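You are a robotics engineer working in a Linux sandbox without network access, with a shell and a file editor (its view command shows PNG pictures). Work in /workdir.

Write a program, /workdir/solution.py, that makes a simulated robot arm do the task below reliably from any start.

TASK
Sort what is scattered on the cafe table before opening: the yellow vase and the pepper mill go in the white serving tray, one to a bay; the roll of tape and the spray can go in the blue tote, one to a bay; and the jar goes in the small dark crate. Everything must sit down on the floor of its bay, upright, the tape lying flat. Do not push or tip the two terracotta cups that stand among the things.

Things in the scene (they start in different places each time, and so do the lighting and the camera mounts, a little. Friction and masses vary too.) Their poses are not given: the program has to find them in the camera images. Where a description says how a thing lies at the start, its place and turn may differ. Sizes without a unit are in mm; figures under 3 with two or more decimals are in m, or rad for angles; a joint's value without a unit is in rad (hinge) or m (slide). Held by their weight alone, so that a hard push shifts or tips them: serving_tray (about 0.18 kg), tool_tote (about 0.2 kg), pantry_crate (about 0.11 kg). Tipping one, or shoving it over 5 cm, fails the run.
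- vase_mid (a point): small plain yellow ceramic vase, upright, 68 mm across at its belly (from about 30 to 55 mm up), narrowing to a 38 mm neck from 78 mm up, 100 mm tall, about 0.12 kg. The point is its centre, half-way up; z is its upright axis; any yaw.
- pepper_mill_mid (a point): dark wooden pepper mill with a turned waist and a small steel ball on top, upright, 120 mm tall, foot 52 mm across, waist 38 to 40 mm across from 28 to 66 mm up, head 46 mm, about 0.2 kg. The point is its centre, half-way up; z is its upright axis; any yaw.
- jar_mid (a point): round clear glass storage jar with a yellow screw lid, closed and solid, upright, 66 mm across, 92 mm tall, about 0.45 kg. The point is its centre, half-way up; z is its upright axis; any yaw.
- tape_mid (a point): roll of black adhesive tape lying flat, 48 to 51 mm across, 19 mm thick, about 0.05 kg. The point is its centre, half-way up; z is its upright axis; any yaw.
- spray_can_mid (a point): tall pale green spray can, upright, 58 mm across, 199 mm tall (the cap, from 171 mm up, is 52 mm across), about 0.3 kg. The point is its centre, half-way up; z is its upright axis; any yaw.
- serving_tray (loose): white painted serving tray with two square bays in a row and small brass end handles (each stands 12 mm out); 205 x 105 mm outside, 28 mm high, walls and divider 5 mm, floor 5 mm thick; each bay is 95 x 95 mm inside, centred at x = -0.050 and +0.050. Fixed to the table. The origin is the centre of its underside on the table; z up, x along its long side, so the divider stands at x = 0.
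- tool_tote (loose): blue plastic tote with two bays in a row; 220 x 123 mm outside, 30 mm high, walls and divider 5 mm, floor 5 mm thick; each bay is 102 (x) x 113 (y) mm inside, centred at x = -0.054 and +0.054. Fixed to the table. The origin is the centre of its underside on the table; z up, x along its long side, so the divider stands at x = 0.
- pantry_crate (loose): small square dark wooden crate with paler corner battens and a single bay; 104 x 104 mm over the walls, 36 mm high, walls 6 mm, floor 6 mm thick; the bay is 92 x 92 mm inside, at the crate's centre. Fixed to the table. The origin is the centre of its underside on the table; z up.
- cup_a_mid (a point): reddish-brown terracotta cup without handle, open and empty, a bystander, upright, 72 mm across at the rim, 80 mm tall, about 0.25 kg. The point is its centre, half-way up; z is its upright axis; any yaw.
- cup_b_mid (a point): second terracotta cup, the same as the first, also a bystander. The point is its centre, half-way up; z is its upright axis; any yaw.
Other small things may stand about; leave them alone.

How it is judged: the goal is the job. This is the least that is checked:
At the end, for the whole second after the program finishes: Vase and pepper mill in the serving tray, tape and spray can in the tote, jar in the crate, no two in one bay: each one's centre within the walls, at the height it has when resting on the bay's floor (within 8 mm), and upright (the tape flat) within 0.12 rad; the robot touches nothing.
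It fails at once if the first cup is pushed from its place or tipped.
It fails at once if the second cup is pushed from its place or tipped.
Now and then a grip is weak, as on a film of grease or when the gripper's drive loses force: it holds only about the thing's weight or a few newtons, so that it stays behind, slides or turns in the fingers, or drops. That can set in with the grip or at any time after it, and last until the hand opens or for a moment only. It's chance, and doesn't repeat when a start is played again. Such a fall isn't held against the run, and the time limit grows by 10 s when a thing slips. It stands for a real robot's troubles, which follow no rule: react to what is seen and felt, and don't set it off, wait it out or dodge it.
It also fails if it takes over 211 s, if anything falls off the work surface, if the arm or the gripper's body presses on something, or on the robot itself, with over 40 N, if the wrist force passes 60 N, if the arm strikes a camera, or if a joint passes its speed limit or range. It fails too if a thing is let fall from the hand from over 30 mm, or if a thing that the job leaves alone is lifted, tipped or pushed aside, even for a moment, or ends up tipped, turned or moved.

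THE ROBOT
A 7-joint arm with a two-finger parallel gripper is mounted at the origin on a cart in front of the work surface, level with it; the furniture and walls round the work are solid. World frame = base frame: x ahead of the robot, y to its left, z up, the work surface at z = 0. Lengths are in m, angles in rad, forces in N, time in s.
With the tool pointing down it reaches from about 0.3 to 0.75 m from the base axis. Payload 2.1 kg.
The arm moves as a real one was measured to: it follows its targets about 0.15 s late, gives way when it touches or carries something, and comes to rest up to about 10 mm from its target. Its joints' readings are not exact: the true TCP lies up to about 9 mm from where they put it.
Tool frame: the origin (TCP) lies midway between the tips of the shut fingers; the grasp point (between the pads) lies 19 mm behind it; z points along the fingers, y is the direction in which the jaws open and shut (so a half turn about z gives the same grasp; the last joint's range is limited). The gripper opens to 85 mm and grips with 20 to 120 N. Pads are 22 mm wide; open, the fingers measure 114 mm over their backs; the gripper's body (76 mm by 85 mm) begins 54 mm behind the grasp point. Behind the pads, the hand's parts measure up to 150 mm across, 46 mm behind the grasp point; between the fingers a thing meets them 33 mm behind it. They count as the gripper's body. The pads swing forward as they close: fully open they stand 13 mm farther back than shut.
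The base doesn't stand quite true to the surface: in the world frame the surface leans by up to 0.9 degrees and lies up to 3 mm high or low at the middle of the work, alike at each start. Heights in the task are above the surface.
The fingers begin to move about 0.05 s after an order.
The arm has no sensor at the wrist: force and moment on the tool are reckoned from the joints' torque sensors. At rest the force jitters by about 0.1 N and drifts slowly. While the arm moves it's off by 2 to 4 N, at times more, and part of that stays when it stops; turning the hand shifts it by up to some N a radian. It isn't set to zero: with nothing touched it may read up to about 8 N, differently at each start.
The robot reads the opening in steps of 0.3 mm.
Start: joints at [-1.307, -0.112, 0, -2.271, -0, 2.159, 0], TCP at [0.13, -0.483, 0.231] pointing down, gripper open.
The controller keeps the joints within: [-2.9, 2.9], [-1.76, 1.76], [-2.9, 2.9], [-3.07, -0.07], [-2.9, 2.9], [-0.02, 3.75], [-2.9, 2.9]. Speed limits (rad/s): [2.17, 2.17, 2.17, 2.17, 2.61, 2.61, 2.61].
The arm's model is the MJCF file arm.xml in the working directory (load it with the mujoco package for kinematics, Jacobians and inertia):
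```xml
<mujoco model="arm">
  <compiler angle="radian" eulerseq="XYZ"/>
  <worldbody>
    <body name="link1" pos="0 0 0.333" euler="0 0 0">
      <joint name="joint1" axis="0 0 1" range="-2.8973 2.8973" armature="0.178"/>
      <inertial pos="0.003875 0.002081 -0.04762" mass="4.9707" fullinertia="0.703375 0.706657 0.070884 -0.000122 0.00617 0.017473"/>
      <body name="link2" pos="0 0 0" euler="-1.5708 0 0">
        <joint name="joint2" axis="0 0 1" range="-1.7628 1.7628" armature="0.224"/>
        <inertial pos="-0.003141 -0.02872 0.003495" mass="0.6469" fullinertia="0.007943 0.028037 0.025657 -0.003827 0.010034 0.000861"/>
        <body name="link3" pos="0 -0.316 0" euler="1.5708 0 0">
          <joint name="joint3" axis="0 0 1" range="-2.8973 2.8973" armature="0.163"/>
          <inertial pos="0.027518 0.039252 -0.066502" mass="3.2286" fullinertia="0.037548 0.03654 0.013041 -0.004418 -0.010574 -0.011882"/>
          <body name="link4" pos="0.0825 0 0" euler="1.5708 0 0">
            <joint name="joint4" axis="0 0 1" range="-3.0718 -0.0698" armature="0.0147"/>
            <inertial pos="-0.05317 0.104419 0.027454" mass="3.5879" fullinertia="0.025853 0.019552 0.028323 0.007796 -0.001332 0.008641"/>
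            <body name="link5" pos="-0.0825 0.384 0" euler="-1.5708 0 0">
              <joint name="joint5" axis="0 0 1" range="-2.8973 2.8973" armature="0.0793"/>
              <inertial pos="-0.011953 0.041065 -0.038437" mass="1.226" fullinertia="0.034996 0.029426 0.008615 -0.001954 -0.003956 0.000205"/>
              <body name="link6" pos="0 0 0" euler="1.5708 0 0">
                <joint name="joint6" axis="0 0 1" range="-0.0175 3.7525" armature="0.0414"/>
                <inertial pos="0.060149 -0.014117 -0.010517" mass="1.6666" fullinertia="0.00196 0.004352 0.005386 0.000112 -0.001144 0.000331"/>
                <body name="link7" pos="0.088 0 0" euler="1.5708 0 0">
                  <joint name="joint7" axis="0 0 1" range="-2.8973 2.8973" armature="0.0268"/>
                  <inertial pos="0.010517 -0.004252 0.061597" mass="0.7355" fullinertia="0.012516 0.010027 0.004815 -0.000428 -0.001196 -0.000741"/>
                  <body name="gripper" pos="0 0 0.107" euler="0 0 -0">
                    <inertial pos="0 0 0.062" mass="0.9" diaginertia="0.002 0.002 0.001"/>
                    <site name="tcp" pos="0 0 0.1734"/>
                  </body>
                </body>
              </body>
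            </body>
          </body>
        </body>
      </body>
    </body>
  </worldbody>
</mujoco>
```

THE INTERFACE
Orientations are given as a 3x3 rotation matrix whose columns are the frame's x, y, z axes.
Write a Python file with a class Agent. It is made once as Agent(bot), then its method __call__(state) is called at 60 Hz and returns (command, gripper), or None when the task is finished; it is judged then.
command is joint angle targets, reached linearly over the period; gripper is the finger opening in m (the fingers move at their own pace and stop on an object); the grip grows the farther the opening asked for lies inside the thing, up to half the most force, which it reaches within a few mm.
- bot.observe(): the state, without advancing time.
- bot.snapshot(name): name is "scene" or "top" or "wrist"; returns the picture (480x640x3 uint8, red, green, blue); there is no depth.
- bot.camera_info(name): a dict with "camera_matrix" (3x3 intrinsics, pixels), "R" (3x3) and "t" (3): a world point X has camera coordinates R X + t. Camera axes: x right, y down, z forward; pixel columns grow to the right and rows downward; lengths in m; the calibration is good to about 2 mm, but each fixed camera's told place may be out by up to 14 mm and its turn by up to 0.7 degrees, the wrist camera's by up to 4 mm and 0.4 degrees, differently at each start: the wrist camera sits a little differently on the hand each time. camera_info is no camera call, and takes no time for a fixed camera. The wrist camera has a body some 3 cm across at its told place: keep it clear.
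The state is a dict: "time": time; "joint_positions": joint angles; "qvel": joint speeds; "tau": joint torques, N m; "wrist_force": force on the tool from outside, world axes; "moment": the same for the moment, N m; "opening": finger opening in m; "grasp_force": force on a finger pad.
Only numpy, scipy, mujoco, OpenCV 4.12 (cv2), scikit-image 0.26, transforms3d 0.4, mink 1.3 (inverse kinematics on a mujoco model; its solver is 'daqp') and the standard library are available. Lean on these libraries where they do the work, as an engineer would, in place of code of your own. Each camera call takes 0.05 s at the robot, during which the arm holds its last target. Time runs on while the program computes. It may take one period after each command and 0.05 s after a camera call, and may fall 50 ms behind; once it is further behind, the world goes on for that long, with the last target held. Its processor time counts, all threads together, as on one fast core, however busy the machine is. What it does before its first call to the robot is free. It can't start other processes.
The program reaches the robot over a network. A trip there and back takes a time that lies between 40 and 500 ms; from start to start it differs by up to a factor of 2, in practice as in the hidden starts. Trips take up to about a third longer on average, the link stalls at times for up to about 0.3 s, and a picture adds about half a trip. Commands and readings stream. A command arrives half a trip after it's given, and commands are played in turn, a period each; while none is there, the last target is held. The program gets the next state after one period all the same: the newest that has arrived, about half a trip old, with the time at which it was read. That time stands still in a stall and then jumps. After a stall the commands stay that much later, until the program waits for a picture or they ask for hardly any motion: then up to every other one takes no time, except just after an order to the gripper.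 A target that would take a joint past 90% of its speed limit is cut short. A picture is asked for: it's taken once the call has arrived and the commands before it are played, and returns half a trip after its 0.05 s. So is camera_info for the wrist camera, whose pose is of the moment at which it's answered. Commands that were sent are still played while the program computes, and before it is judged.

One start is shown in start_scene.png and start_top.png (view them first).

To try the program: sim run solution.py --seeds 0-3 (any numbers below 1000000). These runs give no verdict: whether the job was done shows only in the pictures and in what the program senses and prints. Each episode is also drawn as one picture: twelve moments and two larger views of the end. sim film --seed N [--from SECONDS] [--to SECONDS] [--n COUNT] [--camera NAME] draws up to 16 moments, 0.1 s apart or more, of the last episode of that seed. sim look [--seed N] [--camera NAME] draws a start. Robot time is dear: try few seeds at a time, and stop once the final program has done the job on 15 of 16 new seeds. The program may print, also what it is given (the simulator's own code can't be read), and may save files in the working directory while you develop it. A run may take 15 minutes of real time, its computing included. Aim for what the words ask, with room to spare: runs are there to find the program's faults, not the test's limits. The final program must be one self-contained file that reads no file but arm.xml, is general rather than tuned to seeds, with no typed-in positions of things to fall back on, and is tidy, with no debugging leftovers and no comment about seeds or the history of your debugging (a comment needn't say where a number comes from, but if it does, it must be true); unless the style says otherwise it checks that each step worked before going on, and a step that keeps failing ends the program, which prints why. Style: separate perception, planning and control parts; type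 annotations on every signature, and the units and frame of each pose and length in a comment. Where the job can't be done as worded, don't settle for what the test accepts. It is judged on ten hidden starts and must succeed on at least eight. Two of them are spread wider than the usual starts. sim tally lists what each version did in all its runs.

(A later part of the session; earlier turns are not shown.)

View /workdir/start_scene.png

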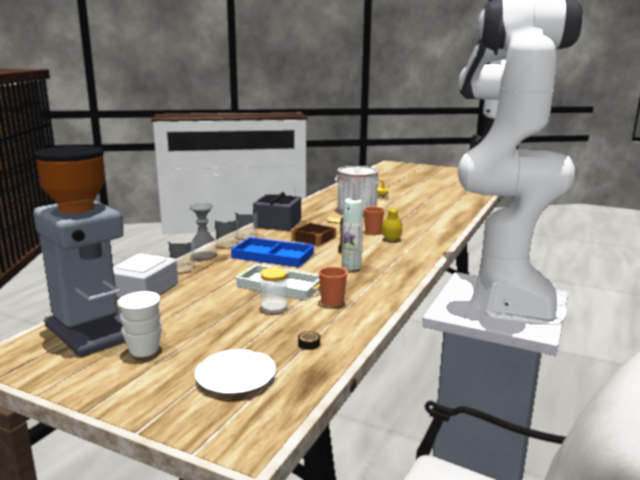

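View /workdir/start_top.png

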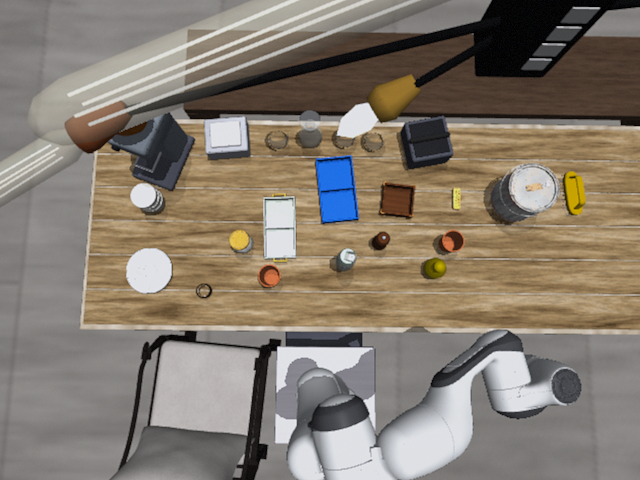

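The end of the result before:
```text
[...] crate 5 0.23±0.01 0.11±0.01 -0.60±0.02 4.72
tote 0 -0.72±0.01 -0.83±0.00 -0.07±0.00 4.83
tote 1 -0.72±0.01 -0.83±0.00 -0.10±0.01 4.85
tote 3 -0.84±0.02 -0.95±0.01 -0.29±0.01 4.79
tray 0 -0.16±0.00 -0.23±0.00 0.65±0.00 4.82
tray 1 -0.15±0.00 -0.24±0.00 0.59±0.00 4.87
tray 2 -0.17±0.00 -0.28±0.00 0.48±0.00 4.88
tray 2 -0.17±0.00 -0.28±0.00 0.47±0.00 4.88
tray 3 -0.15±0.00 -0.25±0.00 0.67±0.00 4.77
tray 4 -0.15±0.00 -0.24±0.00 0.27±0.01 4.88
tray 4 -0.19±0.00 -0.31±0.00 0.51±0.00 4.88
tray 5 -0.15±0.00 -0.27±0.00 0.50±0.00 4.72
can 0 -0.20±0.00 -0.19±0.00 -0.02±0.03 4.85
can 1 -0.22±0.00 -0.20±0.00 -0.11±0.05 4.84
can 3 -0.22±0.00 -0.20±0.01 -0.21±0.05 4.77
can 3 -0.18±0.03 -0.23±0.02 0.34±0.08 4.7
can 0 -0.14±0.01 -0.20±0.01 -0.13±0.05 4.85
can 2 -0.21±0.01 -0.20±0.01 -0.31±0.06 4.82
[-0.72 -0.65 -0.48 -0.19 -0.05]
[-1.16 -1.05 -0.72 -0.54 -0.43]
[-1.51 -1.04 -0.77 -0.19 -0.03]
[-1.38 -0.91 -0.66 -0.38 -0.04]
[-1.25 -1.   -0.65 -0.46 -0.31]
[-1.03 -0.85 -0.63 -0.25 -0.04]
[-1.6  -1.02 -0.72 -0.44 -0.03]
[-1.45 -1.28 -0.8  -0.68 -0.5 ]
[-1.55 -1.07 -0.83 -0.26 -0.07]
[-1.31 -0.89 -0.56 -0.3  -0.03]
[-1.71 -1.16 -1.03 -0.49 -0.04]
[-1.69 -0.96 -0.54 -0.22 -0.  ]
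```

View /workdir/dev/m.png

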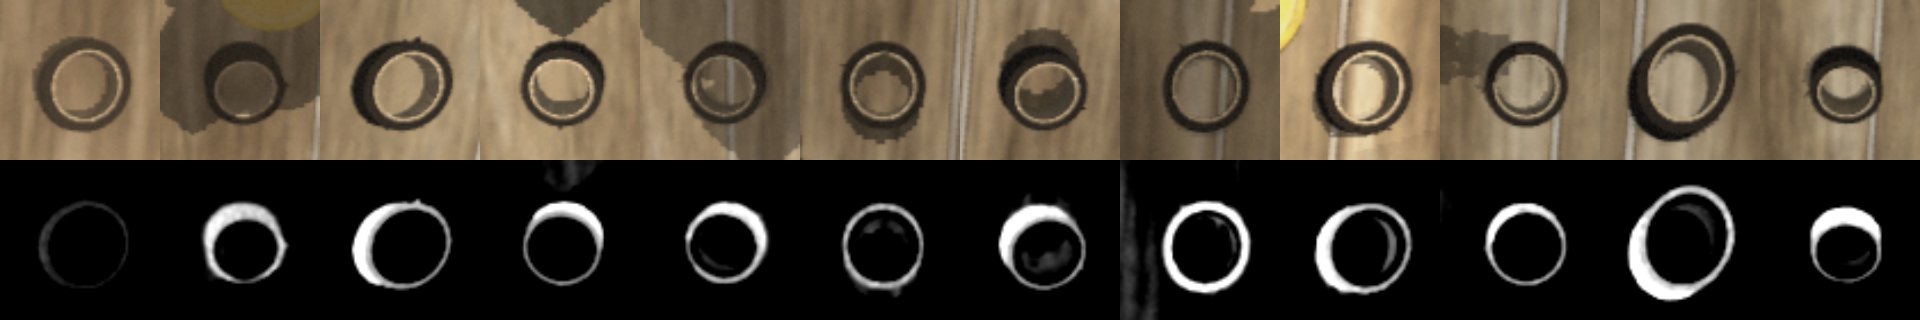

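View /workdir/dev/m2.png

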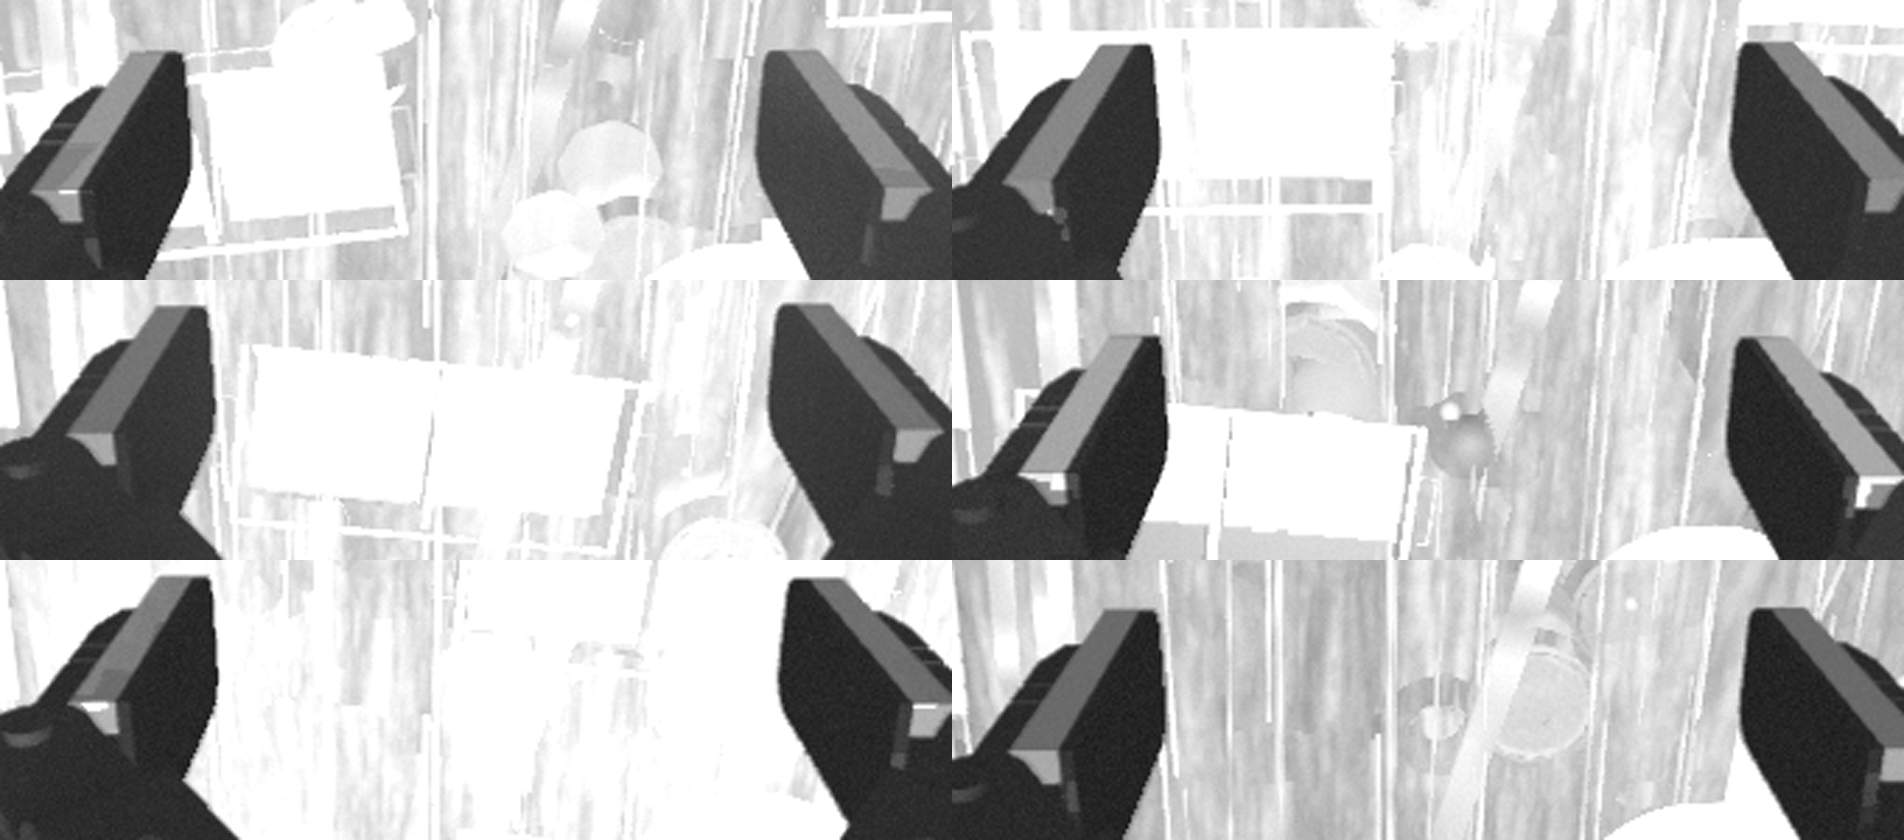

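```bash
cd /workdir; mkdir -p dev/src; cat > dev/src/a_model.py <<'EOF'
"""Sort the things on the cafe table into the serving tray, the tote and the crate.

The wrist camera surveys the table. Outlines of the known shapes are fitted to the pictures, which
also calibrates the camera mount, the joint offsets and the lean of the table. Each thing is then
gripped from above, carried round its neighbours, set down by touch and checked by eye.

Units are m, rad, s and N unless a comment says otherwise. Frames:
  table   the base frame, levelled by the calibration so that the work surface is z = 0
  tool    origin at the TCP, z along the fingers, y along the jaws' travel
  thing   origin at the centre of the underside, z along the upright axis
  camera  x right, y down, z forward
A pose is a 4x4 matrix that takes points from the named frame to the table frame.
"""
from __future__ import annotations

import itertools
from collections import deque
from dataclasses import dataclass, field, replace
from typing import Any, Callable, Generator, Iterable, Sequence

import cv2
import mujoco
import numpy as np
from scipy import ndimage, optimize
from scipy.spatial.transform import Rotation, Slerp
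from skimage.graph import route_through_array

cv2.setNumThreads(1)

Array = np.ndarray
State = dict[str, Any]
Command = tuple[Array, float]  # joint targets (rad), finger opening (m)
Steps = Generator[Command, None, Any]  # a routine that gives one command per period


class StepFailed(Exception):
    """A step did not work; the message says why."""


# ======================================================================================
# Models: geometry, the arm, and the shapes of the things
# ======================================================================================

def make_pose(position: Sequence[float], rotvec: Sequence[float] = (0.0, 0.0, 0.0)) -> Array:
    """Pose from a position (m) and a rotation vector (rad), both in the parent frame."""
    pose = np.eye(4)
    pose[:3, :3] = cv2.Rodrigues(np.array(rotvec, float))[0]
    pose[:3, 3] = position
    return pose


def transform(pose: Array, points: Array) -> Array:
    """Points (..., 3; m) taken from a pose's own frame to its parent frame."""
    return points @ pose[:3, :3].T + pose[:3, 3]


def hand_down(position: Sequence[float], yaw: float) -> Array:
    """Tool pose with the TCP at `position` (m, table), fingers down and tool x at heading `yaw`."""
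    return make_pose(position, (0.0, 0.0, yaw)) @ np.diag([1.0, -1.0, -1.0, 1.0])


def heading(pose: Array) -> float:
    """Heading of a pose's x axis (rad, table)."""
    return float(np.arctan2(pose[1, 0], pose[0, 0]))


class Arm:
    """Kinematics of the arm and its camera in the table frame, under the current calibration.

    The calibration vector holds the joint offsets (7, rad), the base's height (1, m) and lean
    (2, rad), and the camera mount's shift (3, m) and turn (3, rad) in the camera frame.
    """

    CALIBRATION_SIGMA = np.array([0.003] * 7 + [0.003] + [0.01] * 2 + [0.003] * 3 + [0.004] * 3)
    LIMIT_MARGIN = 0.08  # rad kept clear of the joint limits

    def __init__(self) -> None:
        self.model = mujoco.MjModel.from_xml_path("arm.xml")
        self.data = mujoco.MjData(self.model)
        self.calibration = np.zeros(len(self.CALIBRATION_SIGMA))
        self.mount = np.eye(4)  # the camera's told pose in the tool frame

    def tool_pose(self, joints: Array, calibration: Array | None = None) -> Array:
        """Tool pose for joint readings (rad)."""
        cal = self.calibration if calibration is None else calibration
        self.data.qpos[:] = joints + cal[:7]
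        mujoco.mj_kinematics(self.model, self.data)
        pose = np.eye(4)
        pose[:3, :3] = self.data.site_xmat[0].reshape(3, 3)
        pose[:3, 3] = self.data.site_xpos[0]
        return make_pose((0.0, 0.0, cal[7]), (cal[8], cal[9], 0.0)) @ pose

    def camera_in_tool(self, calibration: Array | None = None) -> Array:
        """The camera's pose in the tool frame."""
        cal = self.calibration if calibration is None else calibration
        return self.mount @ make_pose(cal[10:13], cal[13:16])

    def camera_pose(self, joints: Array, calibration: Array | None = None) -> Array:
        """Camera pose for joint readings (rad)."""
        return self.tool_pose(joints, calibration) @ self.camera_in_tool(calibration)

    def solve(self, goal: Array, seed: Array) -> Array | None:
        """Joints (rad) near `seed` that give tool pose `goal` with the elbow up; None if none do."""
        joints = seed.copy()
        jacobian = np.zeros((6, 7))
        low, high = (self.model.jnt_range + [self.LIMIT_MARGIN, -self.LIMIT_MARGIN]).T
        for _ in range(40):
            pose = self.tool_pose(joints)
            turn = cv2.Rodrigues(goal[:3, :3] @ pose[:3, :3].T)[0].ravel()
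            error = np.concatenate([goal[:3, 3] - pose[:3, 3], turn])
            if np.abs(error).max() < 5e-5:
                return joints if np.all((low < joints) & (joints < high)) else None
            mujoco.mj_comPos(self.model, self.data)
            mujoco.mj_jacSite(self.model, self.data, jacobian[:3], jacobian[3:], 0)
            jacobian[:, 2] = 0.0  # joint 3 stays put, which keeps the elbow up
            step = jacobian.T @ np.linalg.solve(jacobian @ jacobian.T + 1e-5 * np.eye(6), error)
            joints += step * min(1.0, 0.4 / np.abs(step).max())
        return None


@dataclass(frozen=True, eq=False)
class Part:
    """A convex piece of a thing that has one colour."""
    colour: str
    points: Array  # (n, 3) m, thing frame; the piece is their convex hull


@dataclass(frozen=True, eq=False)
class Kind:
    """What is known of a thing beforehand. Lengths in m, thing frame."""
    name: str
    parts: tuple[Part, ...]
    cue: tuple[str, float]  # colour by which it is first spotted, and that colour's height
    height: float
    radius: float = 0.0  # round things: greatest radius
    half_size: tuple[float, float] = (0.0, 0.0)  # containers: half the outside x and y
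    floor: float = 0.0  # containers: height of the bays' floor
    bays: tuple[float, ...] = ()  # containers: x of the bays' centres
    home: str = ""  # things to sort: the container it goes in
    grip_height: float = 0.0  # things to sort: height of the TCP when gripping
    grip_width: float = 0.0  # things to sort: width between the pads
    mass: float = 0.0  # things to sort: kg


def turned(colour: str, *profile: tuple[float, float]) -> Part:
    """A convex solid of revolution from (height, diameter) pairs in mm."""
    angles = np.linspace(0.0, 2.0 * np.pi, 32, endpoint=False)
    return Part(colour, np.array([(d / 2 * np.cos(a), d / 2 * np.sin(a), z)
                                  for z, d in profile for a in angles]) / 1000.0)


def container(name: str, colour: str, size: tuple[float, float, float], floor: float,
              bays: tuple[float, ...]) -> Kind:
    """A box-shaped container from its outside size, floor height and bay centres in mm."""
    x, y, z = np.array(size) / 1000.0
    corners = np.array(list(itertools.product((-x / 2, x / 2), (-y / 2, y / 2), (0.0, z))))
    return Kind(name, (Part(colour, corners),), (colour, z / 2), z, half_size=(x / 2, y / 2),
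                floor=floor / 1000.0, bays=tuple(b / 1000.0 for b in bays))


TOTE = container("tote", "blue", (220, 123, 30), 5, (-54, 54))
TRAY = container("tray", "pale", (205, 105, 28), 5, (-50, 50))
CRATE = container("crate", "red", (104, 104, 36), 6, (0,))
CUP = Kind("cup", (turned("red", (0, 54), (80, 72)),), ("red", 0.045), 0.080, 0.036)
VASE = Kind("vase", (turned("yellow", (0, 44), (12, 58), (30, 68), (55, 68), (68, 56), (78, 38)),
                     turned("yellow", (78, 36), (100, 38))),
            ("yellow", 0.050), 0.100, 0.034, home="tray", grip_height=0.078, grip_width=0.038, mass=0.12)
MILL = Kind("pepper mill", (turned("red", (0, 52), (16, 52), (28, 40)), turned("red", (28, 39), (66, 39)),
                            turned("red", (66, 40), (80, 46), (98, 46), (108, 32))),
            ("red", 0.060), 0.120, 0.026, home="tray", grip_height=0.078, grip_width=0.046, mass=0.2)
JAR = Kind("jar", (turned("yellow", (80, 64), (92, 64)), turned("pale", (0, 64), (80, 66))),
           ("yellow", 0.088), 0.092, 0.033, home="crate", grip_height=0.052, grip_width=0.066, mass=0.45)
TAPE = Kind("tape", (turned("dark", (0, 50), (19, 50)),),
            ("dark", 0.010), 0.019, 0.026, home="tote", grip_height=0.000, grip_width=0.050, mass=0.05)
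CAN = Kind("spray can", (turned("pale", (0, 58), (150, 58), (171, 52), (190, 44)),),
           ("green", 0.165), 0.199, 0.029, home="tote", grip_height=0.156, grip_width=0.056, mass=0.3)
CONTAINERS = (TOTE, TRAY, CRATE)
TO_SORT = (TAPE, JAR, VASE, MILL, CAN)


@dataclass(eq=False)
class Thing:
    """A thing found in the scene."""
    kind: Kind
    pose: Array  # thing frame in the table frame

    @property
    def centre(self) -> Array:
        """The point half-way up its axis (m, table)."""
        return transform(self.pose, np.array([0.0, 0.0, self.kind.height / 2]))

    @property
    def upright(self) -> bool:
        """Whether it stands rather than lies."""
        return bool(self.pose[2, 2] > 0.9)

EOF
cat > dev/src/b_perc.py <<'EOF'

# ======================================================================================
# Perception: colour maps, outline fitting, detection and calibration
# ======================================================================================

WORK_AREA = np.array([[0.22, -0.62], [0.82, 0.62]])  # m, table: corners of the area that is searched
WOOD_SLOPE = 0.56  # log(R/G) per log(G/B) along the line from grey to the table's colour


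def colour_maps(image: Array) -> dict[str, Array]:
    """Maps (0 to 1) of how much each pixel has each colour.

    Colours are log ratios of the channels relative to the table's wood, which shadows and the
    tint of the light hardly change.
    """
    logs = cv2.GaussianBlur(np.log(image.astype(np.float32) + 3.0), (0, 0), 0.8)
    warm, ochre, light = logs[..., 0] - logs[..., 1], logs[..., 1] - logs[..., 2], logs.mean(axis=2)
    a, b, lit = warm[::4, ::4], ochre[::4, ::4], light[::4, ::4]
    wood = (a > 0.07) & (a < 0.25) & (b > 0.15) & (b < 0.40) & (lit > 3.6)
    wood_a, wood_b = (np.median(a[wood]), np.median(b[wood])) if wood.sum() > 200 else (0.14, 0.25)
    warm, ochre = warm - np.float32(wood_a), ochre - np.float32(wood_b)
    redness = warm - WOOD_SLOPE * ochre
    greyness = -(WOOD_SLOPE * warm + ochre) / 0.33  # 0 on wood, 1 on grey, over 3 on blue
    pale = np.clip(np.minimum(greyness, 2.4 - greyness), 0.0, 1.0)
    thin_dark = cv2.morphologyEx(light, cv2.MORPH_BLACKHAT, np.ones((19, 19), np.uint8))
    maps = {"red": redness / 0.2, "yellow": (ochre - 0.5 * warm - 0.04) / 0.3, "blue": (greyness - 1.3) / 1.3,
            "pale": pale, "green": (pale > 0.5) * (-redness - 0.04) / 0.06, "dark": (thin_dark - 0.15) / 0.7}
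    return {name: np.clip(values, 0.0, 1.0).astype(np.float32) for name, values in maps.items()}


@dataclass(eq=False)
class View:
    """One wrist picture and where it was taken."""
    image: Array
    joints: Array  # readings, rad
    intrinsics: Array  # 3x3, pixels
    pose: Array  # camera frame in the table frame
    hidden: Array  # mask of the pixels that the hand covers
    maps: dict[str, Array] = field(init=False)

    def __post_init__(self) -> None:
        self.maps = colour_maps(self.image)

    def project(self, points: Array, pose: Array | None = None) -> Array:
        """Pixels (n, 2) of points (m, table), seen from camera pose `pose` or the view's own."""
        pose = self.pose if pose is None else pose
        rays = (points - pose[:3, 3]) @ pose[:3, :3] @ self.intrinsics.T
        return rays[:, :2] / np.maximum(rays[:, 2:], 0.02)

    def on_plane(self, pixel: Array, height: float) -> Array:
        """The point (m, table) at `height` that is seen at `pixel`."""
        ray = self.pose[:3, :3] @ np.linalg.solve(self.intrinsics, [pixel[0], pixel[1], 1.0])
        return self.pose[:3, 3] + ray * (height - self.pose[2, 3]) / ray[2]

    def shows(self, pixels: Array) -> Array:
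        """Which pixels lie in the picture and clear of the hand."""
        rows, columns = self.hidden.shape
        u, v = np.clip(pixels, 0, (columns - 1, rows - 1)).astype(int).T
        return (u > 4) & (u < columns - 5) & (v > 4) & (v < rows - 5) & ~self.hidden[v, u]


def sample(image: Array, pixels: Array) -> Array:
    """Values of a one-channel image at pixels (n, m, 2), interpolated."""
    return cv2.remap(image, pixels.astype(np.float32), None, cv2.INTER_LINEAR, borderMode=cv2.BORDER_REPLICATE)


def hull_of(pixels: Array) -> Array:
    """Indices of the convex hull of pixels (n, 2), in the order that puts the inside on the right."""
    return cv2.convexHull(pixels.astype(np.float32), returnPoints=False).ravel()


def outward_normals(corners: Array) -> Array:
    """Unit outward normals of the sides of a polygon (n, 2) ordered as by `hull_of`."""
    sides = np.roll(corners, -1, axis=0) - corners
    return sides[:, ::-1] * (1.0, -1.0) / np.maximum(np.linalg.norm(sides, axis=1, keepdims=True), 1e-9)


def covered(pixels: Array, corners: Array, margin: float) -> Array:
    """Which pixels lie within `margin` pixels of a convex polygon."""
    normals = outward_normals(corners)
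    return (pixels @ normals.T - (corners * normals).sum(axis=1)).max(axis=1) < margin


@dataclass
class Edges:
    """Points on a model's outline, each matched to the edge found across it in the picture."""
    points: Array  # (n, 3) m, in the model's frame
    normals: Array  # (n, 2) outward, in the picture
    found: Array  # (n, 2) pixels of the edges
    tried: int  # how many outline points were in sight, matched or not

    def misses(self, pixels: Array) -> Array:
        """Distances (pixels) from the edges to the points when they project to `pixels`."""
        return ((pixels - self.found) * self.normals).sum(axis=1)


def match_edges(image: Array, points: Array, pixels: Array, normals: Array, reach: int) -> Edges:
    """Search up to `reach` pixels along each normal for the place where `image` falls off."""
    if not len(points):
        return Edges(points, normals, pixels, 0)
    offsets = np.arange(-reach - 3, reach + 4)
    profiles = sample(image, pixels[:, None] + offsets[:, None] * normals[:, None])
    fall = (profiles[:, :-4] + profiles[:, 1:-3] - profiles[:, 3:-1] - profiles[:, 4:]) / 2
    offsets = offsets[2:-2]
    best = (fall * (1.0 - 0.4 * (offsets / reach) ** 2))[:, 1:-1].argmax(axis=1) + 1
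    before, peak, after = (fall[np.arange(len(best)), best + k] for k in (-1, 0, 1))
    shift = offsets[best] + np.clip((before - after) / np.minimum(2 * (before + after - 2 * peak), -1e-6), -1, 1)
    good = peak > 0.2
    return Edges(points[good], normals[good], (pixels + shift[:, None] * normals)[good], len(points))


def find_outline(thing: Thing, view: View, reach: int, others: Iterable[Thing] = ()) -> Edges:
    """Match the outline of `thing` in `view`, but for the stretches that `others` stand in front of."""
    def outline_of(owner: Thing, part: Part) -> tuple[Array, Array]:
        pixels = view.project(transform(owner.pose, part.points))
        order = hull_of(pixels)
        return part.points[order], pixels[order]

    outlines = [outline_of(thing, part) for part in thing.kind.parts]
    if not any(view.shows(corners).any() for _, corners in outlines):
        return Edges(np.empty((0, 3)), np.empty((0, 2)), np.empty((0, 2)), 0)
    eye = view.pose[:3, 3]
    screens = [outline_of(other, part)[1] for other in others for part in other.kind.parts
               if other is not thing and not other.kind.bays
               and np.linalg.norm(other.centre - thing.centre) < 0.3
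               and np.linalg.norm(other.centre - eye) < np.linalg.norm(thing.centre - eye)]
    matches = []
    for part, (points, corners) in zip(thing.kind.parts, outlines):
        lengths = np.linalg.norm(np.roll(corners, -1, axis=0) - corners, axis=1)
        ends = np.cumsum(lengths)
        along = np.arange(0.0, ends[-1], max(5.0, ends[-1] / 80))
        side = np.searchsorted(ends, along, side="right")
        share = ((ends[side] - along) / lengths[side])[:, None]
        points = share * points[side] + (1 - share) * np.roll(points, -1, axis=0)[side]
        pixels = view.project(transform(thing.pose, points))
        keep = view.shows(pixels)
        for sibling, (_, outline) in zip(thing.kind.parts, outlines):
            if sibling is not part and sibling.colour != "pale":  # the glass hides nothing
                keep &= ~covered(pixels, outline, 0.0 if sibling.colour == part.colour else 3.0)
        for outline in screens:
            keep &= ~covered(pixels, outline, 3.0)
        matches.append(match_edges(view.maps[part.colour], points[keep], pixels[keep],
                                   outward_normals(corners)[side][keep], reach))
    return Edges(*(np.concatenate([getattr(m, name) for m in matches]) for name in ("points", "normals", "found")),
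                 sum(m.tried for m in matches))


def nudged(thing: Thing, step: Array) -> Array:
    """The thing's pose shifted by step[:3] (m) and turned about its centre by step[3:] (rad), table axes."""
    pose = make_pose((0.0, 0.0, 0.0), step[3:]) @ thing.pose
    pose[:3, 3] = thing.centre + step[:3] - pose[:3, 2] * thing.kind.height / 2
    return pose


def freedoms(thing: Thing) -> list[int]:
    """The entries of a `nudged` step that show in the outline of a thing at rest on a level surface."""
    return [0, 1] if thing.upright and not thing.kind.bays else [0, 1, 5]


def robust_step(residuals: Callable[[Array], Array], size: int, prior: Array, scale: float) -> Array:
    """Minimise the Cauchy loss of `residuals` (pixels), linearised at zero.

    `prior` (size, 2) holds each parameter's expected value and standard deviation.
    """
    base = residuals(np.zeros(size))
    jacobian = np.column_stack([(residuals(step) - base) / 1e-5 for step in 1e-5 * np.eye(size)])
    mean, stiffness = prior[:, 0], prior[:, 1] ** -2.0
    step = np.zeros(size)
    for _ in range(6):
        weighted = jacobian.T * (0.1 / (1.0 + ((base + jacobian @ step) / scale) ** 2))
        step = np.linalg.solve(weighted @ jacobian + np.diag(stiffness), stiffness * mean - weighted @ base)
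    return step


def fit(thing: Thing, views: Sequence[View], reaches: Sequence[int], others: Sequence[Thing] = (),
        free: Sequence[int] | None = None) -> None:
    """Move `thing` onto its outline in `views`, searching each of `reaches` (pixels) in turn."""
    free = freedoms(thing) if free is None else free
    basis = np.eye(6)[:, free]
    prior = np.column_stack([np.zeros(6), [0.02, 0.02, 0.02, 0.3, 0.3, 0.3]])[free]
    for reach in reaches:
        seen = [(view, edges) for view in views if len((edges := find_outline(thing, view, reach, others)).points)]
        if not seen:
            return

        def residuals(step: Array) -> Array:
            pose = nudged(thing, basis @ step)
            return np.concatenate([edges.misses(view.project(transform(pose, edges.points))) for view, edges in seen])

        thing.pose = nudged(thing, basis @ robust_step(residuals, len(free), prior, reach / 3))


def agreement(thing: Thing, views: Sequence[View], others: Sequence[Thing] = (), tolerance: int = 2) -> float:
    """The share of the thing's outline that has an edge within `tolerance` pixels; low if little is in sight."""
    hits, tried = 0, 10
    for view in views:
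        edges = find_outline(thing, view, tolerance + 2, others)
        hits += np.sum(np.abs(edges.misses(view.project(transform(thing.pose, edges.points)))) <= tolerance)
        tried += edges.tried
    return float(hits / tried)


def spot(kind: Kind, views: Sequence[View], height: float) -> list[tuple[Array, float]]:
    """Places (m, table) at `height` and headings (rad) of the blobs that have the kind's cue colour."""
    size = 2 * (kind.radius or np.sqrt(np.prod(kind.half_size)))
    spots: list[tuple[Array, float]] = []
    for view in views:
        mask = ((view.maps[kind.cue[0]] > 0.35) & ~view.hidden).astype(np.uint8)
        if kind is not TAPE:
            mask = cv2.morphologyEx(mask, cv2.MORPH_OPEN, np.ones((7, 7), np.uint8))
        expected = (size * view.intrinsics[0, 0] / (view.pose[2, 3] - height)) ** 2
        for contour in cv2.findContours(mask, cv2.RETR_EXTERNAL, cv2.CHAIN_APPROX_SIMPLE)[0]:
            if not 0.3 < cv2.contourArea(cv2.convexHull(contour)) / expected < 5.0:
                continue
            outline = np.array([view.on_plane(pixel, height)[:2] for pixel in cv2.convexHull(contour)[:, 0]])
            centre, (length, width), angle = cv2.minAreaRect((1000 * outline).astype(np.float32))
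            place = np.array(centre) / 1000
            if (np.all((WORK_AREA[0] < place) & (place < WORK_AREA[1]))
                    and all(np.linalg.norm(place - other) > 0.008 for other, _ in spots)):
                spots.append((place, np.radians(angle + (90.0 if width > length else 0.0))))
    return spots


def candidates(kind: Kind, views: Sequence[View], others: Sequence[Thing], tolerance: int) -> list[tuple[float, Thing]]:
    """Upright things of this kind that the views may show, with their agreement, best first."""
    found = []
    for place, angle in spot(kind, views, kind.cue[1]):
        thing = Thing(kind, make_pose((*place, 0.0), (0.0, 0.0, angle)))
        fit(thing, views, (14, 8))
        if all(np.linalg.norm(thing.centre - other.centre) > 0.005 for _, other in found):
            fit(thing, views, (5,), others)
            found.append((agreement(thing, views, others, tolerance), thing))
    return sorted(found, key=lambda pair: -pair[0])

EOF
cat > dev/lib.py <<'EOF'
import sys,glob,pickle,types,os
os.chdir('/workdir')
def load():
    src=''.join(open(f).read() for f in sorted(glob.glob('dev/src/*.py')))
    m=types.ModuleType('sol'); sys.modules['sol']=m; exec(compile(src,'sol','exec'),m.__dict__); return m
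S=load()
import numpy as np,cv2
def survey(f):
    sh,_=pickle.load(open(f,'rb')); arm=S.Arm()
    ci=sh[1]['ci']; T=np.eye(4); T[:3,:3]=ci['R']; T[:3,3]=ci['t']
    arm.mount=np.linalg.inv(arm.tool_pose(sh[1]['st']['joint_positions']))@np.linalg.inv(T)
    mx=np.max([s['im'].max(2) for s in sh[1:]],0)
    hid=np.zeros((480,640),np.uint8)
    cv2.fillPoly(hid,[np.array([(0,400),(60,345),(130,330),(185,278),(245,278),(245,390),(400,390),(400,278),(465,278),(520,330),(590,345),(640,380),(640,480),(0,480)])],1)
    return arm,[S.View(s['im'],s['st']['joint_positions'],ci['camera_matrix'],arm.camera_pose(s['st']['joint_positions']),hid>0) for s in sh[2:]]
def draw(view,things,scale=1):
    im=cv2.resize(view.image[...,::-1].copy(),None,fx=scale,fy=scale,interpolation=cv2.INTER_CUBIC)
    for t in things:
        for p in t.kind.parts:
            px=view.project(S.transform(t.pose,p.points)); px=px[S.hull_of(px)]
            if np.abs(px).max()<3000: cv2.polylines(im,[(((px+.5)*scale-.5)*16).astype(np.int32)],True,(0,255,0),1,cv2.LINE_AA,4)
    return im
EOF
cat > dev/t1.py <<'EOF'
from lib import *
import time
for f in sorted(glob.glob('dev/data/survey*')):
    t=time.process_time(); arm,V=survey(f); print(f,time.process_time()-t)
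    for k in S.CONTAINERS+(S.CUP,)+S.TO_SORT:
        t=time.process_time(); c=S.candidates(k,V,[],4)
        print(' ',k.name,len(c),round(time.process_time()-t,2),[(round(s,2),*(x.centre[:2]*1000).round().astype(int).tolist()) for s,x in c[:4]])
EOF
OMP_NUM_THREADS=1 python dev/t1.py
```

```text
dev/data/survey_1799222181782.pkl 0.15018704800000005
  tote 3 0.03 [(0.64, 517, -160), (0.6, 519, -149), (0.31, 486, -159)]
  tray 6 0.04 [(0.56, 699, 13), (0.56, 700, 1), (0.19, 694, 62), (0.17, 291, 325)]
  crate 6 0.04 [(0.74, 642, 176), (0.19, 362, -307), (0.16, 255, 7), (0.16, 372, -304)]
  cup 9 0.05 [(0.68, 288, -14), (0.67, 381, -292), (0.63, 290, -12), (0.36, 621, 167)]
  tape 23 0.1 [(0.59, 508, 163), (0.47, 314, -453), (0.33, 488, 84), (0.32, 631, -313)]
  jar 7 0.07 [(0.7, 507, 71), (0.69, 505, 62), (0.25, 467, 267), (0.24, 486, 257)]
  vase 5 0.06 [(0.66, 478, 263), (0.44, 314, -466), (0.32, 499, 61), (0.32, 511, 53)]
  pepper mill 9 0.12 [(0.54, 592, -309), (0.48, 597, -299), (0.4, 287, -16), (0.39, 389, -293)]
  spray can 1 0.01 [(0.62, 382, 236)]
dev/data/survey_1799222182604.pkl 0.14037228300000004
  tote 1 0.01 [(0.74, 583, -276)]
  tray 4 0.03 [(0.56, 680, -20), (0.37, 622, -15), (0.3, 409, -154), (0.19, 353, -84)]
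  crate 6 0.04 [(0.81, 547, 148), (0.17, 380, 159), (0.15, 368, 162), (0.15, 372, 318)]
  cup 5 0.03 [(0.87, 392, 331), (0.73, 394, 172), (0.37, 460, -481), (0.22, 535, 156)]
  tape 26 0.11 [(0.76, 639, 347), (0.55, 481, -521), (0.45, 324, -457), (0.33, 405, 534)]
  jar 4 0.03 [(0.69, 412, -230), (0.35, 399, -324), (0.25, 406, -319), (0.1, 406, -284)]
  vase 2 0.02 [(0.81, 397, -325), (0.47, 412, -224)]
  pepper mill 8 0.09 [(0.82, 468, -480), (0.34, 390, 169), (0.25, 386, 332), (0.24, 523, 171)]
  spray can 1 0.01 [(0.64, 423, -80)]
dev/data/survey_1799222183282.pkl 0.1326641209999999
  tote 1 0.01 [(0.72, 678, -25)]
  tray 2 0.02 [(0.93, 572, 244), (0.34, 584, -453)]
  crate 11 0.07 [(0.79, 702, -183), (0.35, 703, -153), (0.18, 343, 273), (0.18, 437, -143)]
  cup 6 0.04 [(0.81, 456, -119), (0.79, 363, 273), (0.42, 525, 122), (0.33, 679, -178)]
  tape 33 0.16 [(0.82, 329, -415), (0.39, 460, -118), (0.34, 671, -215), (0.33, 516, 123)]
  jar 3 0.03 [(0.84, 441, 38), (0.45, 478, 463), (0.33, 493, 442)]
  vase 3 0.03 [(0.88, 485, 474), (0.4, 443, 42), (0.33, 442, 33)]
  pepper mill 7 0.1 [(0.84, 518, 123), (0.37, 364, 262), (0.36, 459, -122), (0.31, 676, -169)]
  spray can 1 0.01 [(0.85, 535, -393)]
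dev/data/survey_1799222183468.pkl 0.12988828099999994
  tote 2 0.02 [(0.48, 677, 89), (0.16, 674, 59)]
  tray 6 0.04 [(0.53, 405, 122), (0.51, 661, 258), (0.48, 831, -396), (0.47, 405, 156)]
  crate 9 0.05 [(0.71, 628, -197), (0.71, 628, -182), (0.24, 525, -422), (0.2, 319, 309)]
  cup 7 0.04 [(0.71, 500, -395), (0.6, 339, 308), (0.51, 339, 301), (0.32, 622, -173)]
  tape 35 0.16 [(0.76, 418, 335), (0.51, 432, -73), (0.36, 345, 292), (0.35, 719, 522)]
  jar 6 0.05 [(0.68, 363, -284), (0.68, 363, -284), (0.29, 538, -35), (0.26, 527, -51)]
  vase 5 0.05 [(0.68, 539, -47), (0.49, 360, -284), (0.41, 318, -466), (0.34, 352, -275)]
  pepper mill 8 0.1 [(0.57, 430, -74), (0.56, 426, -60), (0.39, 345, 292), (0.37, 330, 302)]
  spray can 2 0.01 [(0.59, 391, 189), (0.53, 392, 177)]
dev/data/survey_1799222197647.pkl 0.1323345520000001
  tote 1 0.01 [(0.87, 533, 176)]
  tray 1 0.01 [(0.95, 509, -276)]
  crate 8 0.05 [(0.91, 697, -48), (0.31, 507, -418), (0.26, 683, -59), (0.21, 301, 44)]
  cup 6 0.04 [(0.9, 483, -388), (0.81, 326, 21), (0.41, 667, -64), (0.34, 518, 370)]
  tape 30 0.13 [(0.89, 444, -45), (0.45, 485, -385), (0.37, 562, 210), (0.36, 497, 414)]
  jar 3 0.02 [(0.87, 526, -87), (0.34, 386, -410), (0.16, 385, -384)]
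  vase 4 0.04 [(0.86, 383, -422), (0.45, 517, -89), (0.39, 537, -89), (0.33, 521, -83)]
  pepper mill 8 0.1 [(0.85, 512, 370), (0.43, 329, 28), (0.42, 327, 25), (0.39, 486, -387)]
  spray can 1 0.01 [(0.87, 421, 344)]
dev/data/survey_1799222198410.pkl 0.12745991000000023
  tote 1 0.01 [(0.63, 622, 175)]
  tray 3 0.02 [(0.57, 681, -186), (0.53, 681, -177), (0.15, 351, 375)]
  crate 8 0.05 [(0.7, 647, -13), (0.7, 648, -22), (0.21, 298, 10), (0.2, 299, 34)]
  cup 7 0.05 [(0.78, 507, 390), (0.7, 325, 37), (0.38, 623, -30), (0.34, 498, -250)]
  tape 27 0.14 [(0.76, 436, 69), (0.5, 497, -242), (0.41, 506, 395), (0.37, 400, 534)]
  jar 2 0.02 [(0.7, 465, -83), (0.39, 418, -438)]
  vase 4 0.04 [(0.78, 419, -455), (0.39, 472, -93), (0.38, 452, -87), (0.27, 463, -80)]
  pepper mill 8 0.11 [(0.72, 496, -243), (0.43, 510, 401), (0.38, 325, 43), (0.35, 325, 36)]
  spray can 0 0.0 []
```

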